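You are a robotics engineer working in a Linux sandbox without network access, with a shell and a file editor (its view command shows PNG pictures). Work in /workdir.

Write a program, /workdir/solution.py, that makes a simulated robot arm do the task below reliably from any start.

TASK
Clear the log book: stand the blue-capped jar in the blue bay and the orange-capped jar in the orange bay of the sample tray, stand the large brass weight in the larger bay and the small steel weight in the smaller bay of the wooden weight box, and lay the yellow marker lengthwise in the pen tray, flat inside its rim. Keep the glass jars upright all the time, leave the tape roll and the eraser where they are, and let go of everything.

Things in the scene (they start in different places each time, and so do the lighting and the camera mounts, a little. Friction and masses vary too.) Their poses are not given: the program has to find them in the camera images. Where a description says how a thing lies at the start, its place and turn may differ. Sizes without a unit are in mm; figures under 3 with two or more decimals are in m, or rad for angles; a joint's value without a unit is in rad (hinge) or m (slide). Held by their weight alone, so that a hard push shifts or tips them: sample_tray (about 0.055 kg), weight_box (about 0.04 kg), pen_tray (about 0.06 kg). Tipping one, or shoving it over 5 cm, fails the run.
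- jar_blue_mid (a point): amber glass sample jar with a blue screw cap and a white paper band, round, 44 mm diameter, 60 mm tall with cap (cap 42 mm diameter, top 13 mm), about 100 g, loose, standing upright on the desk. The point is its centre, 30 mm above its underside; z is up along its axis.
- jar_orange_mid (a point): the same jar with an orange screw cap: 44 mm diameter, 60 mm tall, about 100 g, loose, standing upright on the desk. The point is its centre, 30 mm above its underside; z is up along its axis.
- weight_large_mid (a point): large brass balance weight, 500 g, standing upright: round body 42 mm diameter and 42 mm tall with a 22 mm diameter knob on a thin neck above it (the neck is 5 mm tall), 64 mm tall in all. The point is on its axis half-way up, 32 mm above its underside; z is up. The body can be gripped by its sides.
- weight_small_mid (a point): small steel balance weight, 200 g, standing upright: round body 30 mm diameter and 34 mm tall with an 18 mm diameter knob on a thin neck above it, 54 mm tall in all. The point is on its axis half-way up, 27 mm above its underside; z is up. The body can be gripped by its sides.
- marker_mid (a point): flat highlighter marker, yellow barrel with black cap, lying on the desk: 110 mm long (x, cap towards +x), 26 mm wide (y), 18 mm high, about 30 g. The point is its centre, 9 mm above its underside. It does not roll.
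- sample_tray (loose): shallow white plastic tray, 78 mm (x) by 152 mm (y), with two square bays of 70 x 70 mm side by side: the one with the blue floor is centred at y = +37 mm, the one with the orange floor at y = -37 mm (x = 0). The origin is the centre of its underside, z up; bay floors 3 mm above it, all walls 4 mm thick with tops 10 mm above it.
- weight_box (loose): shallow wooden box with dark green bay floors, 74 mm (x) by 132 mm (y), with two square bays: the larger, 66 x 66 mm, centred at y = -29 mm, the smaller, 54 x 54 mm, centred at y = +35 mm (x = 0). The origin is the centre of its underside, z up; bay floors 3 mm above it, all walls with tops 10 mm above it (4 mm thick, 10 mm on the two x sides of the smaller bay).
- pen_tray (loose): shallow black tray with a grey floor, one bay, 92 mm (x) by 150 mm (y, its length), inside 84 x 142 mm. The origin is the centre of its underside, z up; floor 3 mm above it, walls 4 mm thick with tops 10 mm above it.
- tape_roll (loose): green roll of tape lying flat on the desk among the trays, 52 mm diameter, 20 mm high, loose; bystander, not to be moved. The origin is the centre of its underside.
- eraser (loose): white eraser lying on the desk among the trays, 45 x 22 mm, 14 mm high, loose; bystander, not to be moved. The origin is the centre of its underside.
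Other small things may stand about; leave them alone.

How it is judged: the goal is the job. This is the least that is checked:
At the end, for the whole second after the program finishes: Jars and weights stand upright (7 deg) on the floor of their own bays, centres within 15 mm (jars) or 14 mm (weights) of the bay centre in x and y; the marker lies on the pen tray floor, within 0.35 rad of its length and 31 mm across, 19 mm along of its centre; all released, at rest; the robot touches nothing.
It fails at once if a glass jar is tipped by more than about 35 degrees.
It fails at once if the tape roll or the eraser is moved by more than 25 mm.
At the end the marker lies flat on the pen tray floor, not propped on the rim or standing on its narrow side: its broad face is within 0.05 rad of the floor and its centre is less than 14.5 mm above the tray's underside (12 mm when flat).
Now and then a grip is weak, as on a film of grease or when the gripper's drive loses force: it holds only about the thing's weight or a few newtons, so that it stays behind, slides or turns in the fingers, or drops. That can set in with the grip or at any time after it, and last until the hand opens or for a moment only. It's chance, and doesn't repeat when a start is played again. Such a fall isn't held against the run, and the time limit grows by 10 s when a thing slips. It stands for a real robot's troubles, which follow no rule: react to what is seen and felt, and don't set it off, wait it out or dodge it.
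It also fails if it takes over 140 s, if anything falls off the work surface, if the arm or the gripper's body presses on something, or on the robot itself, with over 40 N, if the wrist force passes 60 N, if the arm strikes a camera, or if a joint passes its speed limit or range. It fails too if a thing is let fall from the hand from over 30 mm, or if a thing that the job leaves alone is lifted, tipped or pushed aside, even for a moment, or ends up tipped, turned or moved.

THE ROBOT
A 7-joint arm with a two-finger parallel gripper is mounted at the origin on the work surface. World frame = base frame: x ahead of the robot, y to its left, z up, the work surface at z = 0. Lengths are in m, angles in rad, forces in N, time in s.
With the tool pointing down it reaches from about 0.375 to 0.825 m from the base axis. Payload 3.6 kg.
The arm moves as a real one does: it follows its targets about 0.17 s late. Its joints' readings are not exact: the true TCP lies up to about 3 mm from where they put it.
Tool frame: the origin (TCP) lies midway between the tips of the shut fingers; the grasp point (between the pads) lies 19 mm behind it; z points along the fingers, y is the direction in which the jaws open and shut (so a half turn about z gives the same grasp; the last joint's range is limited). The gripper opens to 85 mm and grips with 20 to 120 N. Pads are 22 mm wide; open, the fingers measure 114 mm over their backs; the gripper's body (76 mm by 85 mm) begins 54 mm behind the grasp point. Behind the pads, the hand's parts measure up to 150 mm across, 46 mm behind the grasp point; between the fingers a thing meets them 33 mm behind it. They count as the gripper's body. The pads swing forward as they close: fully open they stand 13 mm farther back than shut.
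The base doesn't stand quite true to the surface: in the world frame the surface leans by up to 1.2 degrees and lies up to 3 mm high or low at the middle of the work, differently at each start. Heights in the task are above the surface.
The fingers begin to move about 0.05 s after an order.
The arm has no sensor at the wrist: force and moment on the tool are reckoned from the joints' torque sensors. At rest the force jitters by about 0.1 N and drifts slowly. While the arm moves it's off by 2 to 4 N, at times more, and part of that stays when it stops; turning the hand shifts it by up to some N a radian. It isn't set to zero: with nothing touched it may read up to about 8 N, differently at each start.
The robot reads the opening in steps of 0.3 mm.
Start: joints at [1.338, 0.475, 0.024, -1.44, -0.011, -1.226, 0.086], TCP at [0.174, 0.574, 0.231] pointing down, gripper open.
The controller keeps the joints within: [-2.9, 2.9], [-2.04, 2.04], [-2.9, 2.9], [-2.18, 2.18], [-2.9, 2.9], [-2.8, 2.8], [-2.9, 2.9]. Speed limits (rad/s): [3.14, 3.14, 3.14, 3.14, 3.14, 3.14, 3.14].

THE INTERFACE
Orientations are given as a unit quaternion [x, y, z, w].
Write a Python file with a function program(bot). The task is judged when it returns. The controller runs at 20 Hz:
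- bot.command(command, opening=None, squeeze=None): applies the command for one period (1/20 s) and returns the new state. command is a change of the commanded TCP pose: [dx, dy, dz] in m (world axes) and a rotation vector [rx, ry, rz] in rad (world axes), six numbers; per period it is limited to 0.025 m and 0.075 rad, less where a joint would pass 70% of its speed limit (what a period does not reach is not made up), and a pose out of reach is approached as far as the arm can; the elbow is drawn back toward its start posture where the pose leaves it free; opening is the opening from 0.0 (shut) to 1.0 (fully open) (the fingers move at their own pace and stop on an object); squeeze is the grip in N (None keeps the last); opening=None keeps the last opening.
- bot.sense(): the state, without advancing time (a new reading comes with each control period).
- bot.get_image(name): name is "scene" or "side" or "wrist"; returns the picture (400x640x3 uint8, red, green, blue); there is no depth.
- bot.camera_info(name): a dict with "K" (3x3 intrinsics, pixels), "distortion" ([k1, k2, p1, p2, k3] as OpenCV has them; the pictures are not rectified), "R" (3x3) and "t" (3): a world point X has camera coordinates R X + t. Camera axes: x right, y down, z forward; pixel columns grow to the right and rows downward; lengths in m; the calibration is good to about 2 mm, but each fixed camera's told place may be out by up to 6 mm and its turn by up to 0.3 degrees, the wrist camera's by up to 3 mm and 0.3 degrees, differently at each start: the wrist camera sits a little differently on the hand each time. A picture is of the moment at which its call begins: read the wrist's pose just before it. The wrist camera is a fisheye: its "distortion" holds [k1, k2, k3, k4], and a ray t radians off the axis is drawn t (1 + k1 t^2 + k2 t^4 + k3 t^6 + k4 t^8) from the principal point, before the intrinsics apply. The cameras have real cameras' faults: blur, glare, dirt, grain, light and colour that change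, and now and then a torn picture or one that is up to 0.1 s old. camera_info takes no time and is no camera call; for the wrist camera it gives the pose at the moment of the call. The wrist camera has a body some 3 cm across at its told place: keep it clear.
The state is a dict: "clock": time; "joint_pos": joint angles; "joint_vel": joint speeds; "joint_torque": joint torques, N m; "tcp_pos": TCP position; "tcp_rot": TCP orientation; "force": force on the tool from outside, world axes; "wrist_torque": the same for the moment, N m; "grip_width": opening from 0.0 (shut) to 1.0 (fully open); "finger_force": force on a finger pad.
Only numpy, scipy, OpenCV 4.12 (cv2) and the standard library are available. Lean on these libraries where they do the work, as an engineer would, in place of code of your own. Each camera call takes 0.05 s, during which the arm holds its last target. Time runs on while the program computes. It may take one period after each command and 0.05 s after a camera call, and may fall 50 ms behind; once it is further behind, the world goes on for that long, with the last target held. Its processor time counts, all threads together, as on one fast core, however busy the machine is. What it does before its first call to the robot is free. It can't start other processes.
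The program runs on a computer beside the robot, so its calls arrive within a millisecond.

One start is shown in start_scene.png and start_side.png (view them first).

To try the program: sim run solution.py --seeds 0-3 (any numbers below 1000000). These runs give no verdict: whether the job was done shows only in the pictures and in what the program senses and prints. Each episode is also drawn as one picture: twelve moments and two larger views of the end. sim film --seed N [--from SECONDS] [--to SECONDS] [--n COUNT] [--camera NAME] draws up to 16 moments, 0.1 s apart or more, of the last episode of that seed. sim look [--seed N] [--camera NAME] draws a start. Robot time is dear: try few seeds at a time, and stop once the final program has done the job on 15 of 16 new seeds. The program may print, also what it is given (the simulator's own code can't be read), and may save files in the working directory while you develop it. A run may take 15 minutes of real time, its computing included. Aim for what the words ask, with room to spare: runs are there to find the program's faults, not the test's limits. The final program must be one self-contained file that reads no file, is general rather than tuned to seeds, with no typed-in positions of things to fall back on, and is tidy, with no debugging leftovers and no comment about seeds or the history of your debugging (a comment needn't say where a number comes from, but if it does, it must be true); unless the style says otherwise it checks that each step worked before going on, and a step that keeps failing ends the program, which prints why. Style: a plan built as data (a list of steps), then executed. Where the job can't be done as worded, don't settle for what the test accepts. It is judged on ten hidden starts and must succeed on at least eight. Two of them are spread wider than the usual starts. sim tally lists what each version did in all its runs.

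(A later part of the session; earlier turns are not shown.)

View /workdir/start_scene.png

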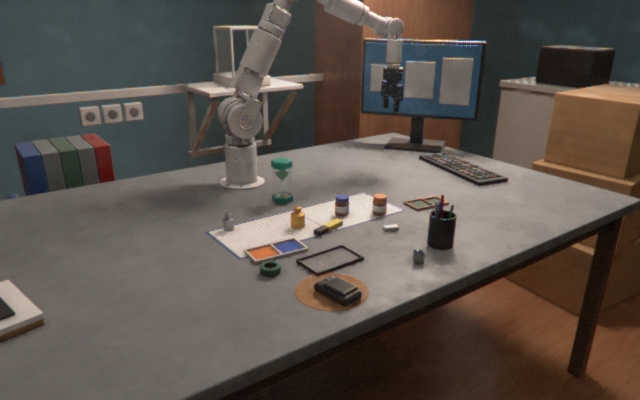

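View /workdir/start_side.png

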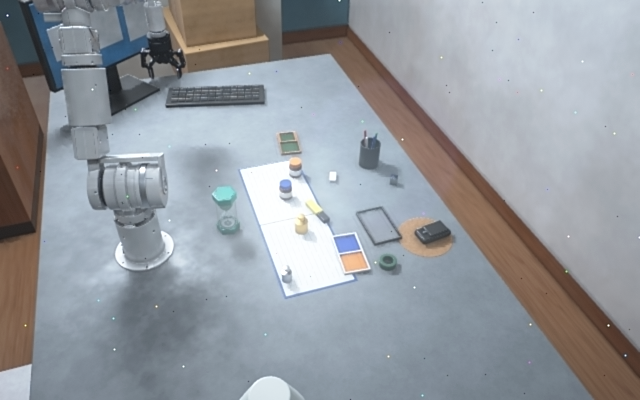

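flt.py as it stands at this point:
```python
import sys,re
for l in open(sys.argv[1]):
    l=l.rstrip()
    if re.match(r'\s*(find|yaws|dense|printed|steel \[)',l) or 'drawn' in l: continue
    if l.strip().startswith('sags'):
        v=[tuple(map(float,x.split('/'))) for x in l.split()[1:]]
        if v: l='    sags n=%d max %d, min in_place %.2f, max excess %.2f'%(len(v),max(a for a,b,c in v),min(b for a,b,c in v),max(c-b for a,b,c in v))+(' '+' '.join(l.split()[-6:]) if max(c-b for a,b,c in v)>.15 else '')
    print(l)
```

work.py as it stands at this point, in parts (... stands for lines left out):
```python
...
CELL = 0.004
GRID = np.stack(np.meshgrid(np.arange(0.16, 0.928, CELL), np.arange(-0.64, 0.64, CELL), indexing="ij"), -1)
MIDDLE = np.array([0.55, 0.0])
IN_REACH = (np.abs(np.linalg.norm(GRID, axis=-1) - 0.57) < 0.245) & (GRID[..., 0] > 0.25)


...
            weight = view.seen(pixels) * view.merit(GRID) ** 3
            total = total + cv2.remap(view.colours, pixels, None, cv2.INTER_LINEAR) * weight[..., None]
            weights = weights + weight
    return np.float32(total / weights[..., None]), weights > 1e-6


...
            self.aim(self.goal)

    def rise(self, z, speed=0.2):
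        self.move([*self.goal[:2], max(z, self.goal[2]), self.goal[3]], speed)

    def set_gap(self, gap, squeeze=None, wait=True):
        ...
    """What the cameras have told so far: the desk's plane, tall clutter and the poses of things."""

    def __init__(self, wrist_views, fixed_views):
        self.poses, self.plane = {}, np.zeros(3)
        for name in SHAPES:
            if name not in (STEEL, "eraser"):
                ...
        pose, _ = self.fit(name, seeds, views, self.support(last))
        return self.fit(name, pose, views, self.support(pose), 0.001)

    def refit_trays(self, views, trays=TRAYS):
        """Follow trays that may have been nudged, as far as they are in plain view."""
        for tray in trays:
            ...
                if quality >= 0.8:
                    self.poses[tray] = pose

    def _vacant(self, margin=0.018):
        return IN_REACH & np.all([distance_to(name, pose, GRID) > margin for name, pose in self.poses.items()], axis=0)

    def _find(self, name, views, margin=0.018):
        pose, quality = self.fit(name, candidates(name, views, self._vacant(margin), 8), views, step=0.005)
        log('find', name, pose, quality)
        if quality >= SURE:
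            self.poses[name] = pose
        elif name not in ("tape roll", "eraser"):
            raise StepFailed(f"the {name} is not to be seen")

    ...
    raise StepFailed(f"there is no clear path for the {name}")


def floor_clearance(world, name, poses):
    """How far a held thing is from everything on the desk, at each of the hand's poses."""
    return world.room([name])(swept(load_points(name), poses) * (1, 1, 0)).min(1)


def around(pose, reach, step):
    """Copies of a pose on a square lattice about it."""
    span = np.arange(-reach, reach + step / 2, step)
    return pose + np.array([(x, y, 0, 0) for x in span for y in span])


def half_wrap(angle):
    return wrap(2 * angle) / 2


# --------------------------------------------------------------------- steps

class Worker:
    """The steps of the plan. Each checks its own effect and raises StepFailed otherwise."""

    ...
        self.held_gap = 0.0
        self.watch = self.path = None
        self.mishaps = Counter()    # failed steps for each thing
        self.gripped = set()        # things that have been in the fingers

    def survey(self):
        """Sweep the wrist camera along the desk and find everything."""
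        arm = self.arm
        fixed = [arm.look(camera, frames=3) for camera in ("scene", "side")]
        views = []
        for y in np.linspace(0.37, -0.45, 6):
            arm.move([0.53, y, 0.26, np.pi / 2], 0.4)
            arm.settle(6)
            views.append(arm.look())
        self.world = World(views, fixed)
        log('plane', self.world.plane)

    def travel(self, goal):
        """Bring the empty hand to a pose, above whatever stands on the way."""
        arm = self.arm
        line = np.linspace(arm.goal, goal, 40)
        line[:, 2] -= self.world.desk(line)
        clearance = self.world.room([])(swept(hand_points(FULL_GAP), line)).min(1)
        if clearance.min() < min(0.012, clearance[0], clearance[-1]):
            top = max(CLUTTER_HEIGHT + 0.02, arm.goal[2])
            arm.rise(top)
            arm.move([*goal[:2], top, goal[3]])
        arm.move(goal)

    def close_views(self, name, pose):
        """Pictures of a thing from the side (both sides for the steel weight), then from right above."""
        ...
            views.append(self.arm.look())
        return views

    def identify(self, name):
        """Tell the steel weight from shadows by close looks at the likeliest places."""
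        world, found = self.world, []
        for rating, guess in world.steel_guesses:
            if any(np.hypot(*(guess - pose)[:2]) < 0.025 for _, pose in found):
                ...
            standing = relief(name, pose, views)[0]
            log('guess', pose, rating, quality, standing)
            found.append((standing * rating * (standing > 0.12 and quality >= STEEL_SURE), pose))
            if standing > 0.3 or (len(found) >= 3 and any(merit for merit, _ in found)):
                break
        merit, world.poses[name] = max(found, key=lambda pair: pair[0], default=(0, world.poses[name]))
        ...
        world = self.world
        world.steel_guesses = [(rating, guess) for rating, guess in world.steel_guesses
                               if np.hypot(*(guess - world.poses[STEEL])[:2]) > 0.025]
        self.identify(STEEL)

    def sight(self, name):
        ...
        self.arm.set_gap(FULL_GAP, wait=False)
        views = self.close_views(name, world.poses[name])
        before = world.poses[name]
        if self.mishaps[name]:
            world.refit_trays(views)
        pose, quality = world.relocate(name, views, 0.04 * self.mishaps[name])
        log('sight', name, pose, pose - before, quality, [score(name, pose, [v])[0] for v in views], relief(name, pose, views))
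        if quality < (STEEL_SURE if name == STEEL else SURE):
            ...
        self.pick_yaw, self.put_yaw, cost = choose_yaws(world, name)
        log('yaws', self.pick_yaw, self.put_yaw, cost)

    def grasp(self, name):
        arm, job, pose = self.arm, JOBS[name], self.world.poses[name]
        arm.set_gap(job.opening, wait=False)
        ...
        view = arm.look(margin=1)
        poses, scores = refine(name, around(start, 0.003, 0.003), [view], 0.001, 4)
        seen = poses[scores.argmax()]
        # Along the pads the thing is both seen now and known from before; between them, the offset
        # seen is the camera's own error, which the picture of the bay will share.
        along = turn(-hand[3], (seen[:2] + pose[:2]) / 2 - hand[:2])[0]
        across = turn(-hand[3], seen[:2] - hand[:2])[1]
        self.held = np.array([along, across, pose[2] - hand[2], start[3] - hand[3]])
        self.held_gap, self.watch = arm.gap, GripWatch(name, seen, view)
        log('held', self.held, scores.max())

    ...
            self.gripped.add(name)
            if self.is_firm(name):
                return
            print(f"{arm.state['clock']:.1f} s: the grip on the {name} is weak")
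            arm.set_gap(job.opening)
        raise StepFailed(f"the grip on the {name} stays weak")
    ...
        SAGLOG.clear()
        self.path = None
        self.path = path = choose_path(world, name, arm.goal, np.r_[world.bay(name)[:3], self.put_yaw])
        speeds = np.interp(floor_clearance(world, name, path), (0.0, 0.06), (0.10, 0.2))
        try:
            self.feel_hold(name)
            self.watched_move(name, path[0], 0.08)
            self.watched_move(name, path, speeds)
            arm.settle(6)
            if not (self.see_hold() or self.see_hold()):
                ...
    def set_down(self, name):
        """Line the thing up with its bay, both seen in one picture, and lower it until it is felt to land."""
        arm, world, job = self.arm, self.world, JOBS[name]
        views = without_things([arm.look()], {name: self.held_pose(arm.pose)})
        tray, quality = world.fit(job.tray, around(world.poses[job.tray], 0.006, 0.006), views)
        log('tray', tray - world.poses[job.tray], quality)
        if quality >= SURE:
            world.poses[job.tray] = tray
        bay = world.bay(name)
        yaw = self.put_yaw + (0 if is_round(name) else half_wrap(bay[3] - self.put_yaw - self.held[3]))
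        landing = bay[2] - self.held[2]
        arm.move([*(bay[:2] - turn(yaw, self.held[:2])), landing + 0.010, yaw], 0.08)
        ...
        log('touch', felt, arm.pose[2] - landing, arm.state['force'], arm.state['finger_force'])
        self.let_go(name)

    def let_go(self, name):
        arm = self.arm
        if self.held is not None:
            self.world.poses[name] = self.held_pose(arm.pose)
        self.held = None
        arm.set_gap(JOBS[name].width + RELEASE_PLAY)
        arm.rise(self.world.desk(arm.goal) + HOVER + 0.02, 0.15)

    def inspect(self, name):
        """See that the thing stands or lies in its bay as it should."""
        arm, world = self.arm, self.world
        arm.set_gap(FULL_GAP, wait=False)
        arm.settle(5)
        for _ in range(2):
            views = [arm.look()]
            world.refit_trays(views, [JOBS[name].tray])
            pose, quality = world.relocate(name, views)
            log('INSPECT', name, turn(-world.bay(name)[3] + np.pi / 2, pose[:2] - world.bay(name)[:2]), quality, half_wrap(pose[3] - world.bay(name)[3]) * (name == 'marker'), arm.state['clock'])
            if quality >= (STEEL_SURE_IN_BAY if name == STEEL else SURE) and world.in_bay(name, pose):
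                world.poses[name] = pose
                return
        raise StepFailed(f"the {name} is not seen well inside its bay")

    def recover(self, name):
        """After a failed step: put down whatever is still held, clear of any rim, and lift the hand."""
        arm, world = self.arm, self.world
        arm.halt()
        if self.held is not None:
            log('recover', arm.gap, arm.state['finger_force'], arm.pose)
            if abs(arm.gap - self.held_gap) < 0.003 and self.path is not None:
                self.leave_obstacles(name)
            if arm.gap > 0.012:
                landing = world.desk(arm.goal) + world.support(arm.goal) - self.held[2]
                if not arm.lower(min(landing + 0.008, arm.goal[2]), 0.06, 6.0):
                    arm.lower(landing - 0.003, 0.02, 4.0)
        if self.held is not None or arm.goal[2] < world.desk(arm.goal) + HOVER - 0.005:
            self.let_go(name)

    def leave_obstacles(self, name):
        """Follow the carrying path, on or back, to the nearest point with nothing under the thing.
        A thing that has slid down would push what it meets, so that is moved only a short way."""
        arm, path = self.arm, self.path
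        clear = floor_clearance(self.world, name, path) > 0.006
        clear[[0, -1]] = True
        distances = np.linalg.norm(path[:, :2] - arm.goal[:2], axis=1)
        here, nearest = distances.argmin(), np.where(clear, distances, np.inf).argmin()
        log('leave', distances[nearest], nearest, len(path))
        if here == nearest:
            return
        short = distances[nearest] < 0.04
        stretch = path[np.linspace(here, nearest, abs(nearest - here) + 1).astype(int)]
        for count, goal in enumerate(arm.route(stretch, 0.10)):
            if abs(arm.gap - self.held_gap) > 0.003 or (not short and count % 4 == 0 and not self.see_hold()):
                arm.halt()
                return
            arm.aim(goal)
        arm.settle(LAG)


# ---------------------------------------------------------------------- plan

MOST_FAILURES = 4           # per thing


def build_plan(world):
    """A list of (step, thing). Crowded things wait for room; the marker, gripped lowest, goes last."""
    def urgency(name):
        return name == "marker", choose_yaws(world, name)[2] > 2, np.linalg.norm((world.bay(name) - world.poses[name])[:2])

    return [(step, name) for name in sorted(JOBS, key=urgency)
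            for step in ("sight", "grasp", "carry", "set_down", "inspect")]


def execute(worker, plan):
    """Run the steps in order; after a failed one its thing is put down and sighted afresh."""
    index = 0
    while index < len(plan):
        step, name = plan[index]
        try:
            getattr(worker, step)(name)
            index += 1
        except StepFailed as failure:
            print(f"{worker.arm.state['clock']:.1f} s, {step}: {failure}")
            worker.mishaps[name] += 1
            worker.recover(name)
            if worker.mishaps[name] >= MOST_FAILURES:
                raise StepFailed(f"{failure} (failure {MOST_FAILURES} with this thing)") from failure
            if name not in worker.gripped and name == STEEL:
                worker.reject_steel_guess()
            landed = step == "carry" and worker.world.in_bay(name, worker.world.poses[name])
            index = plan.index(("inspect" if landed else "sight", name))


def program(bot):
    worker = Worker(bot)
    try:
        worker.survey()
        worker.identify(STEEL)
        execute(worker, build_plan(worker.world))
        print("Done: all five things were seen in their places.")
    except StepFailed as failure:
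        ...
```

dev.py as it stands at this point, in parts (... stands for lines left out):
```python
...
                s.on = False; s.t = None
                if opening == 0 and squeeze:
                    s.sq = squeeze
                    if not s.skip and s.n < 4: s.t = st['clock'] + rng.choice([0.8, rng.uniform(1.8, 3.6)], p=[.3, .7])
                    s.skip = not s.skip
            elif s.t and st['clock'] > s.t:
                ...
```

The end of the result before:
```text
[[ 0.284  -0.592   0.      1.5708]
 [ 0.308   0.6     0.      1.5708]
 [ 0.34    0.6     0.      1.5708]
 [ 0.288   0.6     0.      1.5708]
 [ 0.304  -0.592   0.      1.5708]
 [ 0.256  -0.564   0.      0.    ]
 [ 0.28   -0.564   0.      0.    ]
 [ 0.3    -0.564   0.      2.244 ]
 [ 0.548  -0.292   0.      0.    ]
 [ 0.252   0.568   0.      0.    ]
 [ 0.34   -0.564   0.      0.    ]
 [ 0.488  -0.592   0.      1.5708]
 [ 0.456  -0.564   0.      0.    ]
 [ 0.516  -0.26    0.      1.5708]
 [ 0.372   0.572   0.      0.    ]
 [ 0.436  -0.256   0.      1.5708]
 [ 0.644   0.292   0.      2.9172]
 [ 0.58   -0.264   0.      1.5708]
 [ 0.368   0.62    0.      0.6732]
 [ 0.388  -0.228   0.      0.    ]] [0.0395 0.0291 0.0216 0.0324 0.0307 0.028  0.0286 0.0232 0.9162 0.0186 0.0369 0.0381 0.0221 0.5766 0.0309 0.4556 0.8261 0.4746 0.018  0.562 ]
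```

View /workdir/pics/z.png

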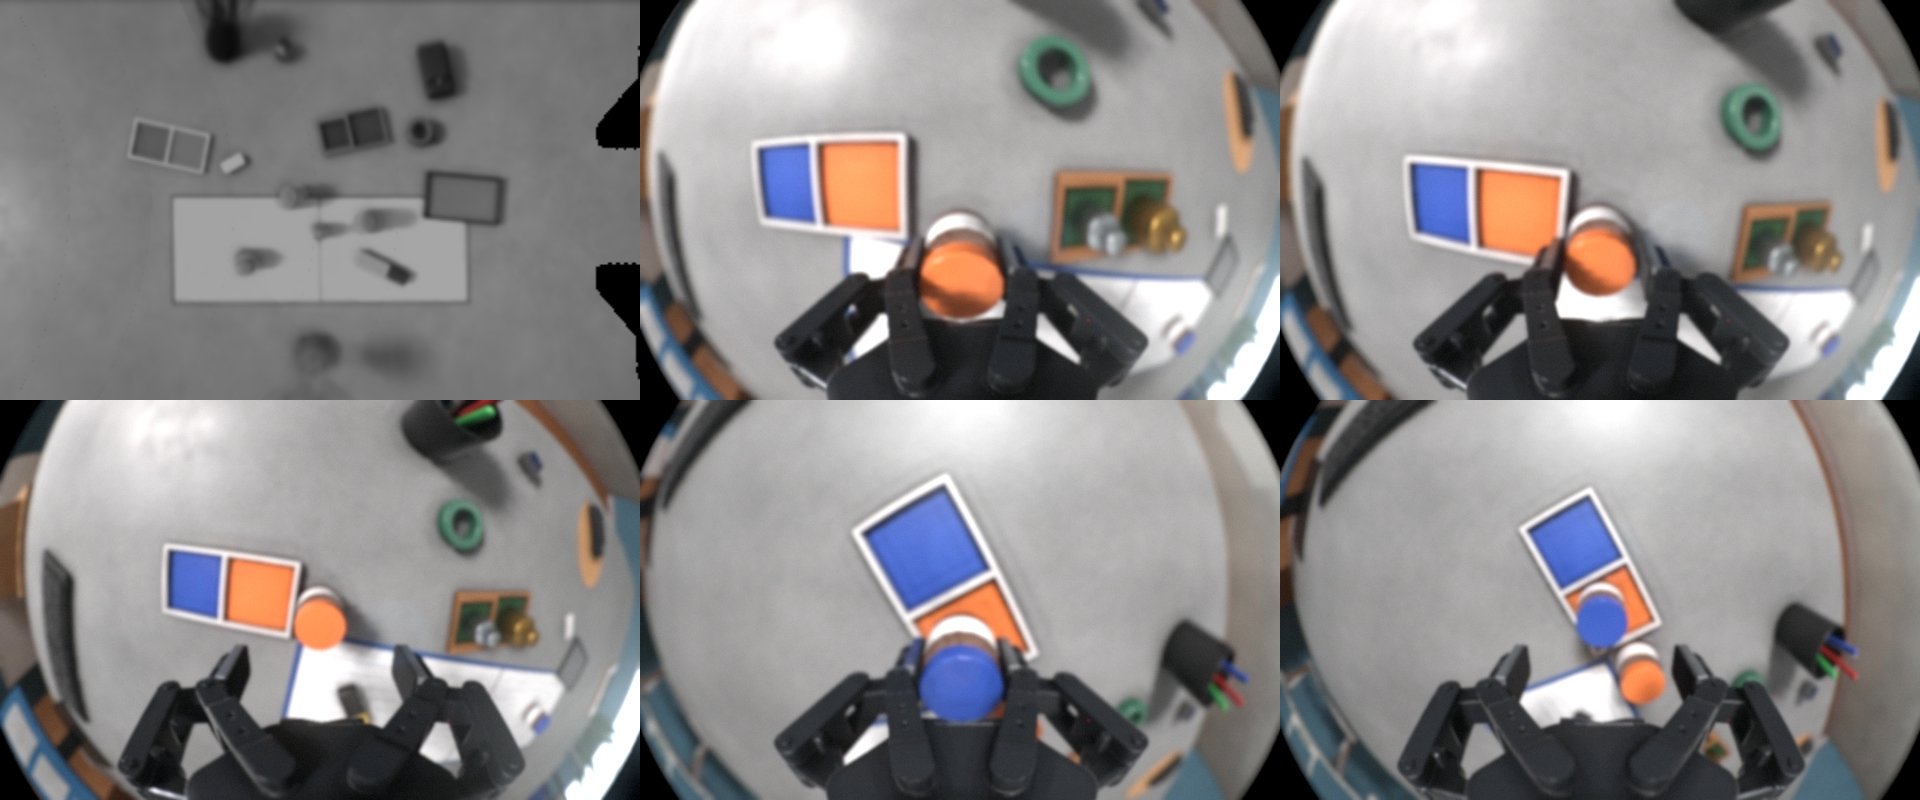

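```bash
cd /workdir; cat > e2.py <<'E'
exec(open('ed.py').read())
rep('''    return np.float32(total / weights[..., None]), weights > 1e-6''','''    covered = weights > 1e-6
    nearest = ndimage.distance_transform_edt(~covered, return_distances=False, return_indices=True)
    return np.float32(total / weights[..., None])[tuple(nearest)], covered''')
rep("& (GRID[..., 0] > 0.25)","& (GRID[..., 0] > 0.25) & (np.abs(GRID[..., 1]) < 0.56)")
rep("self._vacant(margin), 8)","self._vacant(margin), 12)")
between("    def refit_trays","    def _vacant",'''    def follow_tray(self, tray, views):
        """Find a tray again, which may have been shoved, and take along what is in it. False if it is not seen."""
        last = self.poses[tray]
        pose, quality = self.fit(tray, around(last, 0.006, 0.006), views)
        if quality < 0.75 * self.qualities[tray]:
            trials = np.vstack([around(last + (0, 0, 0, yaw), 0.06, 0.005) for yaw in np.arange(-0.5, 0.51, 0.1)])
            pose, quality = self.fit(tray, trials[np.argsort(-score(tray, trials, views))[:6]], views)
        log('tray', tray, pose - last, quality, self.qualities[tray])
        if quality < 0.55 * self.qualities[tray]:
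            return False
        for name in JOBS:
            if JOBS[name].tray == tray and self.in_bay(name, self.poses[name]):
                offset = turn(pose[3] - last[3], self.poses[name][:2] - last[:2])
                self.poses[name] = np.r_[pose[:2] + offset, self.poses[name][2:]]
        self.poses[tray] = pose
        return True

''')
rep("self.poses, self.plane = {}, np.zeros(3)","self.poses, self.qualities, self.plane = {}, {}, np.zeros(3)")
rep("            self.poses[name] = pose\n        elif","            self.poses[name], self.qualities[name] = pose, quality\n        elif")
between("def floor_clearance","def around",'''def floor_clearance(world, name, poses):
    """How far a held thing is from all else on the desk (negative: over it), at each of the hand's poses."""
    rim = swept(load_points(name), poses)[..., :2]
    return np.min([distance_to(other, pose, rim).min(1) for other, pose in world.poses.items() if other != name], axis=0)


def carrying_speeds(world, name, path):
    """Slow before and over anything that the thing would be dragged against if it slid down."""
    along = np.r_[0, np.cumsum(np.linalg.norm(np.diff(path[:, :2], axis=0), axis=1))]
    crossing = floor_clearance(world, name, path) < 0.002
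    crossing[-1] = True
    ahead = np.minimum.accumulate(np.where(crossing, along, np.inf)[::-1])[::-1] - along
    return np.interp(ahead, (0.015, 0.11), (0.07, 0.2))


''')
rep("speeds = np.interp(floor_clearance(world, name, path), (0.0, 0.06), (0.10, 0.2))\n        try:","try:")
rep("self.watched_move(name, path, speeds)","self.watched_move(name, path, carrying_speeds(world, name, path))")
between("    def survey","    def travel",'''    def survey(self):
        """Sweep the wrist camera along the desk and find everything; sweep back if something is missing."""
        arm = self.arm
        fixed = [arm.look(camera, frames=3) for camera in ("scene", "side")]
        views = []
        for x, stops in SWEEPS:
            arm.rise(0.22)
            for y in stops:
                arm.move([x, y, 0.26, np.pi / 2], 0.4)
                arm.settle(6)
                views.append(arm.look())
            try:
                self.world = World(views, fixed)
                log('plane', self.world.plane)
                self.identify_steel()
                return
            except StepFailed as failure:
                self.report("survey", failure)
        raise StepFailed("the survey failed twice")

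    def report(self, step, trouble):
        print(f"{self.arm.state['clock']:.1f} s, {step}: {trouble}")

''')
rep("class Worker:","SWEEPS = ((0.53, np.linspace(0.37, -0.45, 6)), (0.47, np.linspace(-0.53, 0.45, 7)))    # x, stops in y\n\n\nclass Worker:")
rep('''        self.move([*self.goal[:2], max(z, self.goal[2]), self.goal[3]], speed)''','''        if z > self.goal[2]:
            self.move([*self.goal[:2], z, self.goal[3]], speed)''')
rep("def identify(self, name):","def identify_steel(self):")
rep("world, found = self.world, []","world, name, found = self.world, STEEL, []")
rep("self.identify(STEEL)","self.identify_steel()")
rep("        worker.identify(STEEL)\n","")
rep("standing > 0.3 or","standing > 0.25 or")
rep('''        if self.mishaps[name]:
            world.refit_trays(views)
''','''        if self.mishaps[name]:
            self.follow_near_trays(views)
''')
rep('''    def grasp(self''','''    def follow_near_trays(self, views):
        for tray in TRAYS:
            if distance_to(tray, self.world.poses[tray], self.arm.goal[:2]) < 0.06:
                self.world.follow_tray(tray, views)

    def grasp(self''')
between("        # Along the pads","        self.held_gap, self.watch",'''        # The offset seen includes the camera's own error, which the picture of the bay will share.
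        # It is noisy, so it is averaged with the offset expected: centred between the pads.
        expected = turn(-hand[3], pose[:2] - hand[:2]) * (1, 0)
        offset = (turn(-hand[3], seen[:2] - hand[:2]) + expected) / 2
        self.held = np.r_[offset, pose[2] - hand[2], start[3] - hand[3]]
''')
rep('''print(f"{arm.state['clock']:.1f} s: the grip on the {name} is weak")''','''self.report("grasp", f"the grip on the {name} is weak")''')
between("        views = without_things([arm.look()]","        bay = world.bay(name)\n        yaw",'''        if not any(world.follow_tray(job.tray, self.look_past_load(name)) for _ in range(2)):
            raise StepFailed(f"the {job.tray} is not seen under the {name}")
''')
rep('''    def let_go(self''','''    def look_past_load(self, name):
        return without_things([self.arm.look()], {name: self.held_pose(self.arm.pose)})

    def let_go(self''')
rep("arm.set_gap(JOBS[name].width + RELEASE_PLAY)","arm.set_gap(max(arm.gap, JOBS[name].width + RELEASE_PLAY))")
between("    def inspect","    def recover",'''    def inspect(self, name):
        """See that the thing stands or lies in its bay: from where the hand is, and in doubt from the side too."""
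        self.arm.set_gap(FULL_GAP, wait=False)
        self.arm.settle(5)
        if not self.seen_in_bay(name, [self.arm.look()]):
            self.inspect_closely(name)

    def inspect_closely(self, name):
        if not self.seen_in_bay(name, self.close_views(name, self.world.poses[name])):
            raise StepFailed(f"the {name} is not seen well inside its bay")

    def seen_in_bay(self, name, views):
        world = self.world
        if not world.follow_tray(JOBS[name].tray, views):
            return False
        pose, quality = world.relocate(name, views)
        log('INSPECT', name, turn(-world.bay(name)[3] + np.pi / 2, pose[:2] - world.bay(name)[:2]), quality, half_wrap(pose[3] - world.bay(name)[3]) * (name == 'marker'), self.arm.state['clock'])
        if quality < (STEEL_SURE_IN_BAY if name == STEEL else SURE) or not world.in_bay(name, pose):
            return False
        world.poses[name] = self.passed[name] = pose
        return True

    def recheck(self, name):
        """Inspect a thing again if its tray has moved since."""
        if np.hypot(*(self.world.poses[name] - self.passed[name])[:2]) > 0.010:
            self.inspect_closely(name)

''')
rep("        self.gripped = set() ","        self.passed = {}            # where each thing was when it passed inspection\n        self.gripped = set() ")
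between("    def leave_obstacles","# ---------------------------------------------------------------------- plan\n",'''    def leave_obstacles(self, name):
        """Follow the carrying path to the nearest point with nothing under the thing. One that has
        slid down and is not lying on something would push what is ahead, so it only goes back."""
        arm, world, path = self.arm, self.world, self.path
        slid = not self.see_hold()
        self.follow_near_trays(self.look_past_load(name))
        clearance = floor_clearance(world, name, path)
        clear = clearance > 0.004
        clear[0], clear[-1] = True, world.in_bay(name, self.held_pose(path[-1]))
        distances = np.linalg.norm(path[:, :2] - arm.goal[:2], axis=1)
        here = distances.argmin()
        if slid and clearance[here] > -0.008:
            clear[here + 1:] = False
        nearest = np.where(clear, distances, np.inf).argmin()
        log('leave', slid, clearance[here], distances[nearest], here, nearest, len(path))
        if here == nearest or (slid and distances[nearest] > 0.04):
            return
        for goal in arm.route(path[np.linspace(here, nearest, abs(nearest - here) + 1).astype(int)], 0.08):
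            if abs(arm.gap - self.held_gap) > 0.003:
                break
            arm.aim(goal)
        arm.settle(LAG)


''')
between("MOST_FAILURES","def program",'''MOST_FAILURES = 4           # per thing
TRANSFER = ("sight", "grasp", "carry", "set_down", "inspect")


def build_plan(world):
    """A list of (step, thing). Short ways go first, crowded things wait for room, and the marker,
    which is gripped lowest, goes last."""
    def lateness(name):
        return name == "marker", choose_yaws(world, name)[2] > 2, np.hypot(*(world.bay(name) - world.poses[name])[:2])

    order = sorted(JOBS, key=lateness)
    return [(step, name) for name in order for step in TRANSFER] + [("recheck", name) for name in order]


def execute(worker, plan):
    """Run the steps in order. After a failed one the thing is put down and its transfer is planned anew."""
    while plan:
        step, name = plan.pop(0)
        try:
            getattr(worker, step)(name)
        except StepFailed as failure:
            worker.report(step, failure)
            worker.mishaps[name] += 1
            worker.recover(name)
            if worker.mishaps[name] >= MOST_FAILURES:
                raise StepFailed(f"{MOST_FAILURES} steps failed with the {name}; the last: {failure}") from failure
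            if name == STEEL and name not in worker.gripped:
                worker.reject_steel_guess()
            landed = step == "carry" and worker.world.in_bay(name, worker.world.poses[name])
            plan = ([(again, name) for again in (("inspect",) if landed else TRANSFER)]
                    + [entry for entry in plan if entry[1] != name or entry[0] not in TRANSFER])


''')
open('work.py','w').write(s)
E
python3 e2.py; sed -i 's/rng.choice(\[0.8, rng.uniform(1.8, 3.6)\], p=\[.3, .7\])/rng.uniform(1.8, 4.2)/; s/s.n < 4/s.n < 3/' inj.txt; cat work.py inj.txt rec.txt > dev.py; time sim run dev.py --seeds 9-12 > o.txt; python3 flt.py o.txt | grep -v -E "^    (lift|held)"
```

```text
seed 9: ran (116.93 s, 7.13 s of it while the program computed)
  peaks (forces smoothed over 0.04 s; joint_speed as a share of its limit): {'wrist_N': 25.35, 'joint_speed': 0.5}
    plane [-0.0009 -0.0162 -0.0067]
    guess [ 0.5357  0.1815 -0.0019  0.    ] 0.5532 0.7388 0.5813
    sight steel weight [ 0.5353  0.1817 -0.0019  0.    ] [-0.0003  0.0002  0.      0.    ] 0.7594 [0.7003 0.4083 0.7897] [0.6054]
    grip 0.0281 50.2484 [-4.6449 -2.3465  7.1404] 25.0000
    INJECT 26.56 [0.55368975 0.16641798 0.0374651 ]
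    sags n=10 max 15, min in_place -0.04, max excess 0.32 0/0.85/0.85 0/0.92/0.92 0/0.90/0.90 3/0.84/0.84 15/-0.04/0.28 9/0.04/0.16
    27.2 s, carry: the steel weight moved in the fingers
    recover 0.0306 50 [ 0.5742  0.1476  0.0356 -0.1576]
    tray weight box [ 0.0002 -0.0045  0.      0.0058] 1.8953 1.3788
    leave True 0.0043 0.0024 5 5 11
    tray weight box [ 0.0008  0.0003 -0.      0.    ] 1.9280 1.3788
    sight steel weight [ 0.5669  0.1514 -0.0022 -0.1625] [-0.0075  0.0055 -0.0169  0.    ] 0.8226 [0.6477 0.6152 0.881 ] [0.7676]
    grip 0.0281 49.9173 [-4.761  -2.5289  2.8409] 36.6667
    sags n=12 max 0, min in_place 0.91, max excess 0.00
    tray weight box [-0.001   0.0002  0.0001 -0.0043] 1.8466 1.3788
    touch True 0.0000 [-5.6808 -3.2414  8.5087] 50.4998
    tray weight box [ 0.0004 -0.0006 -0.0002  0.0058] 1.8508 1.3788
    INSPECT steel weight [0.001  0.0001] 1.0626 0.0000 42.7167
    sight brass weight [ 0.4641 -0.0276  0.0007  0.    ] [ 0.0024 -0.0033 -0.      0.    ] 1.0213 [0.8319 0.9965] [0.614]
    grip 0.0408 26.0180 [-3.7733 -2.4527  1.1644] 48.7917
    48.8 s, grasp: the grip on the brass weight is weak
    grip 0.0396 71.0490 [-3.5915 -3.1274  3.44  ] 50.1917
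    sags n=19 max 0, min in_place 0.64, max excess 0.00
    tray weight box [0.     0.0019 0.0002 0.0044] 1.7013 1.3788
    touch True 0.0002 [-3.7876 -0.9565 13.7147] 73.3831
    tray weight box [-0.0001 -0.0001 -0.     -0.0043] 1.5111 1.3788
    INSPECT brass weight [0.0026 0.0034] 0.9689 -0.0000 57.6417
    sight orange jar [ 0.5379 -0.0022 -0.0007  0.    ] [-0.0009 -0.0072  0.0001  0.    ] 1.6729 [1.4054 1.6449] [1.3373]
    grip 0.0424 52.1388 [-4.822  -3.0117 13.3237] 64.2417
    INJECT 67.74 [0.59145202 0.26019007 0.03623745]
    sags n=19 max 15, min in_place -0.02, max excess 0.62 0/0.95/0.95 0/0.97/0.97 0/0.96/0.96 0/0.96/0.96 12/0.00/0.62 15/-0.02/0.58
    68.2 s, carry: the orange jar moved in the fingers
    recover 0.0451 50 [0.5915 0.2794 0.036  0.2478]
    tray sample tray [-0.0008 -0.0035 -0.0001  0.0095] 1.7912 1.9058
    leave True -0.0214 0.0093 35 36 37
    tray sample tray [ 0.0005 -0.0002 -0.     -0.0037] 1.6657 1.9058
    INSPECT orange jar [-0.0034  0.0024] 1.4942 -0.0000 73.0917
    sight blue jar [ 0.4665 -0.1721  0.0016  0.    ] [ 0.0023 -0.0002 -0.      0.    ] 1.1818 [1.0681 1.1125] [0.8274]
    grip 0.0424 50.8678 [-4.0493 -2.198  12.6722] 79.9417
    sags n=31 max 0, min in_place 0.86, max excess 0.00
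    tray sample tray [ 0.      0.0002 -0.     -0.0208] 1.4393 1.9058
    touch True -0.0000 [-3.395  -2.4461  8.611 ] 51.8288
    tray sample tray [ 0.001  -0.0008  0.0001  0.001 ] 1.3636 1.9058
    INSPECT blue jar [0.0005 0.0003] 1.6721 -0.0000 89.8167
    sight marker [ 0.4531  0.2037 -0.0007  0.5867] [ 0.0009 -0.0008 -0.      0.021 ] 1.6214 [1.6868 1.4176] [0.2326]
    grip 0.0248 42.2260 [-3.3074 -2.6058  9.0371] 95.8917
    INJECT 97.99 [0.46635583 0.04948474 0.03081061]
    FALSE ALARM
    sags n=16 max 30, min in_place 0.06, max excess 0.31 30/0.28/0.59 21/0.33/0.42 24/0.26/0.37 24/0.32/0.42 0/0.06/0.06 3/0.13/0.13
    99.3 s, carry: the marker moved in the fingers
    recover 0.0275 40 [ 0.4639 -0.0175  0.0297  0.8764]
    leave True 0.0800 0.0011 27 27 61
    sight marker [0.4704 0.0117 0.0003 0.8114] [ 0.0028  0.0277 -0.011  -0.0727] 1.5250 [1.3963 1.4762] [0.2869]
    grip 0.0248 42.1205 [-2.3605 -0.8756  6.7769] 107.3500
    sags n=21 max 0, min in_place 0.67, max excess 0.00
    tray pen tray [ 0.001  -0.0005 -0.0001  0.0173] 1.1895 0.9093
    touch True 0.0002 [-3.7462  1.2826 13.1099] 42.7757
    tray pen tray [ 0.     -0.0009  0.0001 -0.0037] 1.1211 0.9093
    INSPECT marker [-0.      0.0005] 1.4076 -0.0009 115.3583
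    Done: all five things were seen in their places.
    end 115.3583 /workdir/data/r_26298_31528.pkl
seed 10: ran (115.45 s, 7.05 s of it while the program computed)
  peaks (forces smoothed over 0.04 s; joint_speed as a share of its limit): {'wrist_N': 20.89, 'joint_speed': 0.48}
    plane [-0.0007 -0.0152  0.0088]
    guess [0.4865 0.0021 0.0003 0.    ] 0.7201 0.8365 0.6311
    sight steel weight [0.4865 0.0021 0.0003 0.    ] [ 0.  0. -0.  0.] 0.9126 [0.4237 0.9272 1.0478] [0.7114]
    grip 0.0281 49.5725 [2.5319 5.2491 7.0192] 24.5000
    INJECT 27.8 [ 0.66816028 -0.03223925  0.03483824]
    sags n=18 max 21, min in_place 0.00, max excess 0.69 0/0.80/0.80 0/0.87/0.87 0/0.92/0.92 0/0.94/0.94 21/0.00/0.69 18/0.01/0.69
    28.2 s, carry: the steel weight moved in the fingers
    recover 0.0309 50 [ 0.6708 -0.0324  0.0351  0.145 ]
    tray weight box [ 0.0018 -0.0001 -0.0001  0.014 ] 1.9214 1.7164
    leave True -0.0347 0.0003 23 23 24
    tray weight box [ 0.0003 -0.0002  0.0001  0.0044] 1.9402 1.7164
    INSPECT steel weight [-0.0005  0.002 ] 0.9944 0.0000 32.4000
    sight orange jar [ 0.5496  0.0573 -0.0002  0.    ] [ 0.0025  0.0027 -0.      0.    ] 1.4641 [1.3074 1.4221] [1.2046]
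    grip 0.0424 50.9819 [1.5766 5.9795 7.0314] 38.3417
    sags n=19 max 0, min in_place 0.89, max excess 0.00
    tray sample tray [0.0019 0.0023 0.0001 0.0139] 1.8595 2.0002
    touch True -0.0004 [ 2.0327  4.5333 11.9654] 51.7254
    tray sample tray [-0.0002 -0.0006 -0.0002 -0.0044] 1.7793 2.0002
    INSPECT orange jar [-0.0008  0.0023] 1.3065 -0.0000 46.0083
    sight brass weight [0.4302 0.1506 0.0024 0.    ] [ 0.0037  0.0023 -0.      0.    ] 1.2630 [1.1744 1.2028] [0.9298]
    grip 0.0396 69.7993 [ 2.7361  4.957  22.5365] 52.3417
    INJECT 54.8 [ 0.5828891  -0.02163697  0.04170882]
    sags n=13 max 21, min in_place 0.07, max excess 0.25 0/0.94/0.94 0/0.86/0.86 0/0.86/0.86 0/0.85/0.85 21/0.07/0.32 3/0.11/0.11
    55.3 s, carry: the brass weight moved in the fingers
    recover 0.0424 70 [ 0.5927 -0.0574  0.04   -0.6412]
    tray weight box [ 0.0014  0.0022  0.0002 -0.0127] 2.1251 1.7164
    leave True 0.0284 0.0034 27 27 42
    tray weight box [-0.001   0.0003 -0.      0.    ] 1.9444 1.7164
    sight brass weight [ 0.5805 -0.0631 -0.0018 -0.645 ] [-0.0121 -0.0029 -0.0223  0.    ] 1.3013 [1.0426 1.2933] [0.8824]
    grip 0.0396 71.5607 [3.1654 4.2996 6.9118] 63.2417
    sags n=15 max 0, min in_place 0.60, max excess 0.00
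    tray weight box [ 0.0007 -0.0017 -0.      0.0026] 1.8196 1.7164
    touch True 0.0001 [ 1.1381  6.5262 11.9358] 72.2345
    tray weight box [-0.0003  0.0006  0.      0.0026] 1.6670 1.7164
    INSPECT brass weight [0.0019 0.0022] 1.3396 0.0000 70.0500
    sight blue jar [ 0.5065 -0.0999 -0.001   0.    ] [ 0.0029  0.0046 -0.      0.    ] 1.5869 [1.392  1.5274] [1.2311]
    grip 0.0424 51.2023 [1.411  5.8227 8.0459] 76.6917
    INJECT 79.2 [0.52047465 0.13592884 0.04218192]
    sags n=14 max 18, min in_place -0.18, max excess 0.69 0/0.93/0.93 0/0.93/0.93 0/0.92/0.92 0/0.91/0.91 18/-0.16/0.53 15/-0.18/0.15
    79.7 s, carry: the blue jar moved in the fingers
    recover 0.0451 50 [0.5243 0.1821 0.042  0.5921]
    leave True 0.0403 0.0047 35 35 67
    sight blue jar [0.511  0.1734 0.0014 0.59  ] [-0.0132 -0.0076  0.0036  0.    ] 1.5885 [1.3929 1.4962] [1.026]
    grip 0.0424 50.4374 [ 2.7297  5.9303 12.6125] 89.4833
    sags n=18 max 0, min in_place 0.95, max excess 0.00
    tray sample tray [-0.0003 -0.0036  0.0001 -0.0055] 1.5987 2.0002
    touch True -0.0003 [-0.1073  5.2583 15.3501] 52.2225
    tray sample tray [ 0.0004 -0.0009 -0.0001  0.0175] 1.4754 2.0002
    INSPECT blue jar [-0.0007  0.001 ] 1.5910 -0.0000 97.0417
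    sight marker [ 0.4175 -0.123   0.0002  4.3046] [ 0.0063  0.0049 -0.     -0.0081] 1.5625 [1.5766 1.3843] [0.3554]
    grip 0.0254 19.1565 [4.5444 3.2498 4.1757] 105.1167
    105.1 s, grasp: the grip on the marker is weak
    grip 0.0248 42.9035 [ 5.4444  4.1848 13.8338] 106.4667
    sags n=18 max 0, min in_place 0.84, max excess 0.00
    tray pen tray [ 0.0048  0.004  -0.0001  0.0194] 1.2330 0.9192
    touch True 0.0001 [ 2.275   5.7521 15.5665] 43.0027
    tray pen tray [ 0.0008 -0.0018 -0.0001 -0.0058] 1.3473 0.9192
    INSPECT marker [0.001  0.0011] 1.5225 0.0189 113.9167
    Done: all five things were seen in their places.
    end 113.9167 /workdir/data/r_26289_31529.pkl
seed 11: ran (118.79 s, 6.54 s of it while the program computed)
  peaks (forces smoothed over 0.04 s; joint_speed as a share of its limit): {'wrist_N': 21.99, 'joint_speed': 0.41}
    plane [-0.0054  0.0019 -0.0096]
    guess [ 0.4244 -0.1009 -0.0047  0.    ] 0.6693 0.7865 0.6450
    sight blue jar [ 0.409  -0.2985 -0.0028  0.    ] [-0.0018  0.0053 -0.0001  0.    ] 1.3573 [1.1651 1.3387] [1.1819]
    grip 0.0424 52.4375 [-2.8585  3.7931 12.4823] 23.2333
    INJECT 26.49 [ 0.50125594 -0.37471995  0.03813837]
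    sags n=15 max 0, min in_place 0.92, max excess 0.00
    tray sample tray [-0.0048  0.0036 -0.      0.007 ] 1.7002 2.0184
    touch False -0.0099 [-4.5234  3.6904  1.6849] 50
    tray sample tray [-0.0002 -0.0004 -0.      0.    ] 1.6993 2.0184
    INSPECT blue jar [ 0.0057 -0.0017] 1.3946 0.0000 30.9417
    sight brass weight [ 0.4309  0.0666 -0.0063  0.    ] [-0.0006  0.0014 -0.      0.    ] 1.2530 [1.1777 1.1704] [0.9292]
    grip 0.0396 72.1285 [-4.3709  2.7481  3.2732] 37.6250
    sags n=16 max 0, min in_place 0.88, max excess 0.00
    tray weight box [-0.0043  0.0007 -0.      0.007 ] 1.8731 1.5382
    touch True 0.0004 [-6.627   0.7173 15.5333] 73.1198
    tray weight box [-0.     -0.0006 -0.     -0.007 ] 1.6457 1.5382
    INSPECT brass weight [-0.0012  0.0005] 1.0693 -0.0000 44.5250
    sight steel weight [ 0.4244 -0.1015 -0.0047  0.    ] [ 0.     -0.0007  0.      0.    ] 0.8358 [0.6947 0.6621 0.8245] [0.6238]
    grip 0.0281 49.9151 [-4.4237  2.3857 12.5123] 52.2083
    sags
    52.5 s, carry: the grip on the steel weight gave way
    recover 0.0281 50.3564 [ 0.4241 -0.1014  0.0091  0.2647]
    leave False 0.0733 0.0004 0 0 56
    sight steel weight [ 0.4244 -0.103  -0.0047  0.2652] [-0.0015 -0.0008  0.0003  0.    ] 0.8191 [0.693  0.6581 0.7921] [0.6081]
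    grip 0.0281 50.1280 [-3.1805  3.4806 12.1818] 62.5333
    sags n=22 max 0, min in_place 0.61, max excess 0.00
    tray weight box [ 0.0037 -0.001  -0.0001  0.0101] 1.6866 1.5382
    touch True 0.0013 [-2.3364  2.2749 15.6312] 51.1207
    tray weight box [ 0.     -0.0002  0.     -0.0095] 1.5028 1.5382
    INSPECT steel weight [-0.0009 -0.0028] 1.0468 -0.0000 70.7833
    sight orange jar [ 0.5079  0.0842 -0.0063  0.    ] [-0.0023  0.0025 -0.      0.    ] 1.6516 [1.5875 1.5137] [1.3738]
    grip 0.0424 51.4345 [-3.1471  3.687  -1.3016] 77.9167
    INJECT 80.54 [ 0.47967917 -0.10787306  0.03526233]
    sags n=15 max 30, min in_place -0.08, max excess 0.37 0/0.75/0.75 0/0.72/0.72 0/0.76/0.76 0/0.81/0.81 15/-0.08/0.29 30/0.19/0.23
    81.1 s, carry: the orange jar moved in the fingers
    recover 0.0451 50 [ 0.4955 -0.1265  0.0332 -0.9897]
    tray pen tray [-0.0058  0.0053 -0.0001  0.0264] 1.2991 0.8088
    leave False -0.0052 0.0201 27 25 74
    tray pen tray [ 0.0006 -0.0007 -0.     -0.0115] 1.3585 0.8088
    sight orange jar [ 0.4837 -0.12   -0.0044 -0.9682] [ 0.002  -0.0082  0.0036  0.    ] 1.7106 [1.4881 1.6486] [1.2193]
    grip 0.0424 52.1438 [-3.7194  5.0693 12.8765] 91.8333
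    sags n=27 max 0, min in_place 0.73, max excess 0.00
    tray sample tray [-0.0003  0.003  -0.      0.0136] 1.5412 2.0184
    touch True -0.0012 [-2.3165  5.1492  9.5901] 51.8538
    tray sample tray [ 0.0013  0.0012  0.     -0.032 ] 1.3561 2.0184
    INSPECT orange jar [-0.0012  0.0001] 1.5019 0.0000 101.0500
    sight marker [ 0.4059 -0.2037 -0.0037  3.29  ] [-0.0012  0.0028 -0.     -0.0012] 1.5591 [1.5522 1.4105] [0.3245]
    grip 0.0245 42.3962 [-3.0099  1.8732 -1.6493] 107.9250
    INJECT 111.48 [ 0.51447571 -0.08695655  0.02751987]
    sags n=21 max 9, min in_place 0.11, max excess 0.08
    112.3 s, carry: the marker moved in the fingers
    recover 0.0272 40 [ 0.5522 -0.0862  0.0257 -1.5119]
    tray pen tray [ 0.0019  0.0024 -0.     -0.0131] 1.1003 0.8088
    leave True -0.0439 0.0050 26 27 28
    tray pen tray [ 0.     -0.0019 -0.      0.0107] 1.1581 0.8088
    INSPECT marker [-0.0074  0.0045] 0.9127 0.0072 117.2833
    Done: all five things were seen in their places.
    end 117.2833 /workdir/data/r_26293_31530.pkl
seed 12: ran (97.16 s, 5.91 s of it while the program computed)
  peaks (forces smoothed over 0.04 s; joint_speed as a share of its limit): {'wrist_N': 18.86, 'joint_speed': 0.34}
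    plane [ 0.0019  0.0023 -0.0159]
    guess [ 0.4855 -0.2518  0.0057  0.    ] 0.7527 1.0294 0.7192
    sight orange jar [ 0.4652  0.3008 -0.0031  0.    ] [ 0.0023  0.0007 -0.      0.    ] 1.7719 [1.388 1.831] [1.31]
    grip 0.0424 51.2031 [0.3997 4.0371 2.8631] 24.1333
    INJECT 27.29 [0.58574356 0.28544518 0.03735435]
    sags n=14 max 3, min in_place 0.95, max excess 0.00
    tray sample tray [ 0.0005 -0.001  -0.0001 -0.0089] 1.9062 2.0778
    touch False -0.0100 [0.9554 5.1441 0.9291] 50
    tray sample tray [-0.0002 -0.001   0.      0.0107] 1.8644 2.0778
    INSPECT orange jar [-0.     0.001] 1.7453 -0.0000 31.7417
    sight brass weight [ 0.554  -0.08    0.0032  0.    ] [ 0.0027 -0.0013  0.      0.    ] 1.3850 [1.3126 1.2871] [0.8991]
    grip 0.0396 70.4593 [ 2.1116  5.1476 17.6767] 38.1667
    sags n=15 max 0, min in_place 0.90, max excess 0.00
    tray weight box [ 0.0015 -0.0023  0.0001  0.007 ] 2.1477 1.6259
    touch True 0.0016 [0.4113 5.5211 4.492 ] 71.9312
    tray weight box [ 0.     -0.0003  0.      0.    ] 1.9528 1.6259
    INSPECT brass weight [-0.0019  0.0012] 1.2685 -0.0000 44.9167
    sight blue jar [ 0.5291  0.1321 -0.0003  0.    ] [ 0.002  -0.0014  0.      0.    ] 1.9037 [1.7067 1.8581] [1.4814]
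    grip 0.0424 51.4827 [-1.016   4.7634  3.9287] 51.2667
    INJECT 54.67 [0.56315146 0.36786158 0.0357609 ]
    sags n=19 max 15, min in_place 0.03, max excess 0.62 0/0.97/0.97 0/0.96/0.96 0/0.97/0.97 0/0.97/0.97 12/0.03/0.65 15/0.07/0.59
    55.3 s, carry: the blue jar moved in the fingers
    recover 0.0451 50 [0.5878 0.3646 0.0357 0.9254]
    tray sample tray [ 0.0016 -0.0002  0.0001 -0.0051] 1.6022 2.0778
    leave True -0.0277 0.0147 37 39 40
    tray sample tray [-0.001  -0.0016  0.0001  0.007 ] 1.4030 2.0778
    INSPECT blue jar [-0.0015 -0.0005] 1.7820 -0.0000 60.1750
    sight steel weight [ 0.4857 -0.2503  0.0057  0.    ] [ 0.0002  0.0015 -0.      0.    ] 1.1078 [0.9446 0.8859 1.0771] [0.8442]
    grip 0.0278 49.8410 [ 1.8     5.9526 12.7898] 68.9000
    sags n=24 max 0, min in_place 0.46, max excess 0.00
    tray weight box [ 0.0005  0.0002 -0.0001  0.0006] 2.0368 1.6259
    touch True 0.0040 [-0.4043  5.3202 11.3998] 50.6206
    tray weight box [-0.0002  0.      0.     -0.0107] 1.7429 1.6259
    INSPECT steel weight [-0.0025 -0.0021] 1.4513 -0.0000 77.4083
    sight marker [ 0.4885 -0.0358  0.0023  1.3495] [ 0.0012 -0.0033  0.      0.0031] 1.6300 [1.6309 1.4719] [0.3244]
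    grip 0.0254 14.0092 [ 2.7582  3.1437 -0.8126] 85.4250
    85.4 s, grasp: the grip on the marker is weak
    grip 0.0245 42.1033 [3.5588 3.1142 2.6863] 86.7750
    sags n=24 max 0, min in_place 0.90, max excess 0.00
    tray pen tray [ 0.001  -0.0015 -0.     -0.0097] 0.8298 1.2973
    touch True -0.0016 [ 3.6858  4.4563 11.0132] 42.8476
    tray pen tray [ 0.     -0.0034  0.      0.0242] 0.9707 1.2973
    INSPECT marker [-0.0005  0.0031] 1.4667 0.0085 95.6250
    Done: all five things were seen in their places.
    end 95.675 /workdir/data/r_26248_31533.pkl
4 run

real	4m52.769s
user	0m0.030s
sys	0m0.008s
```

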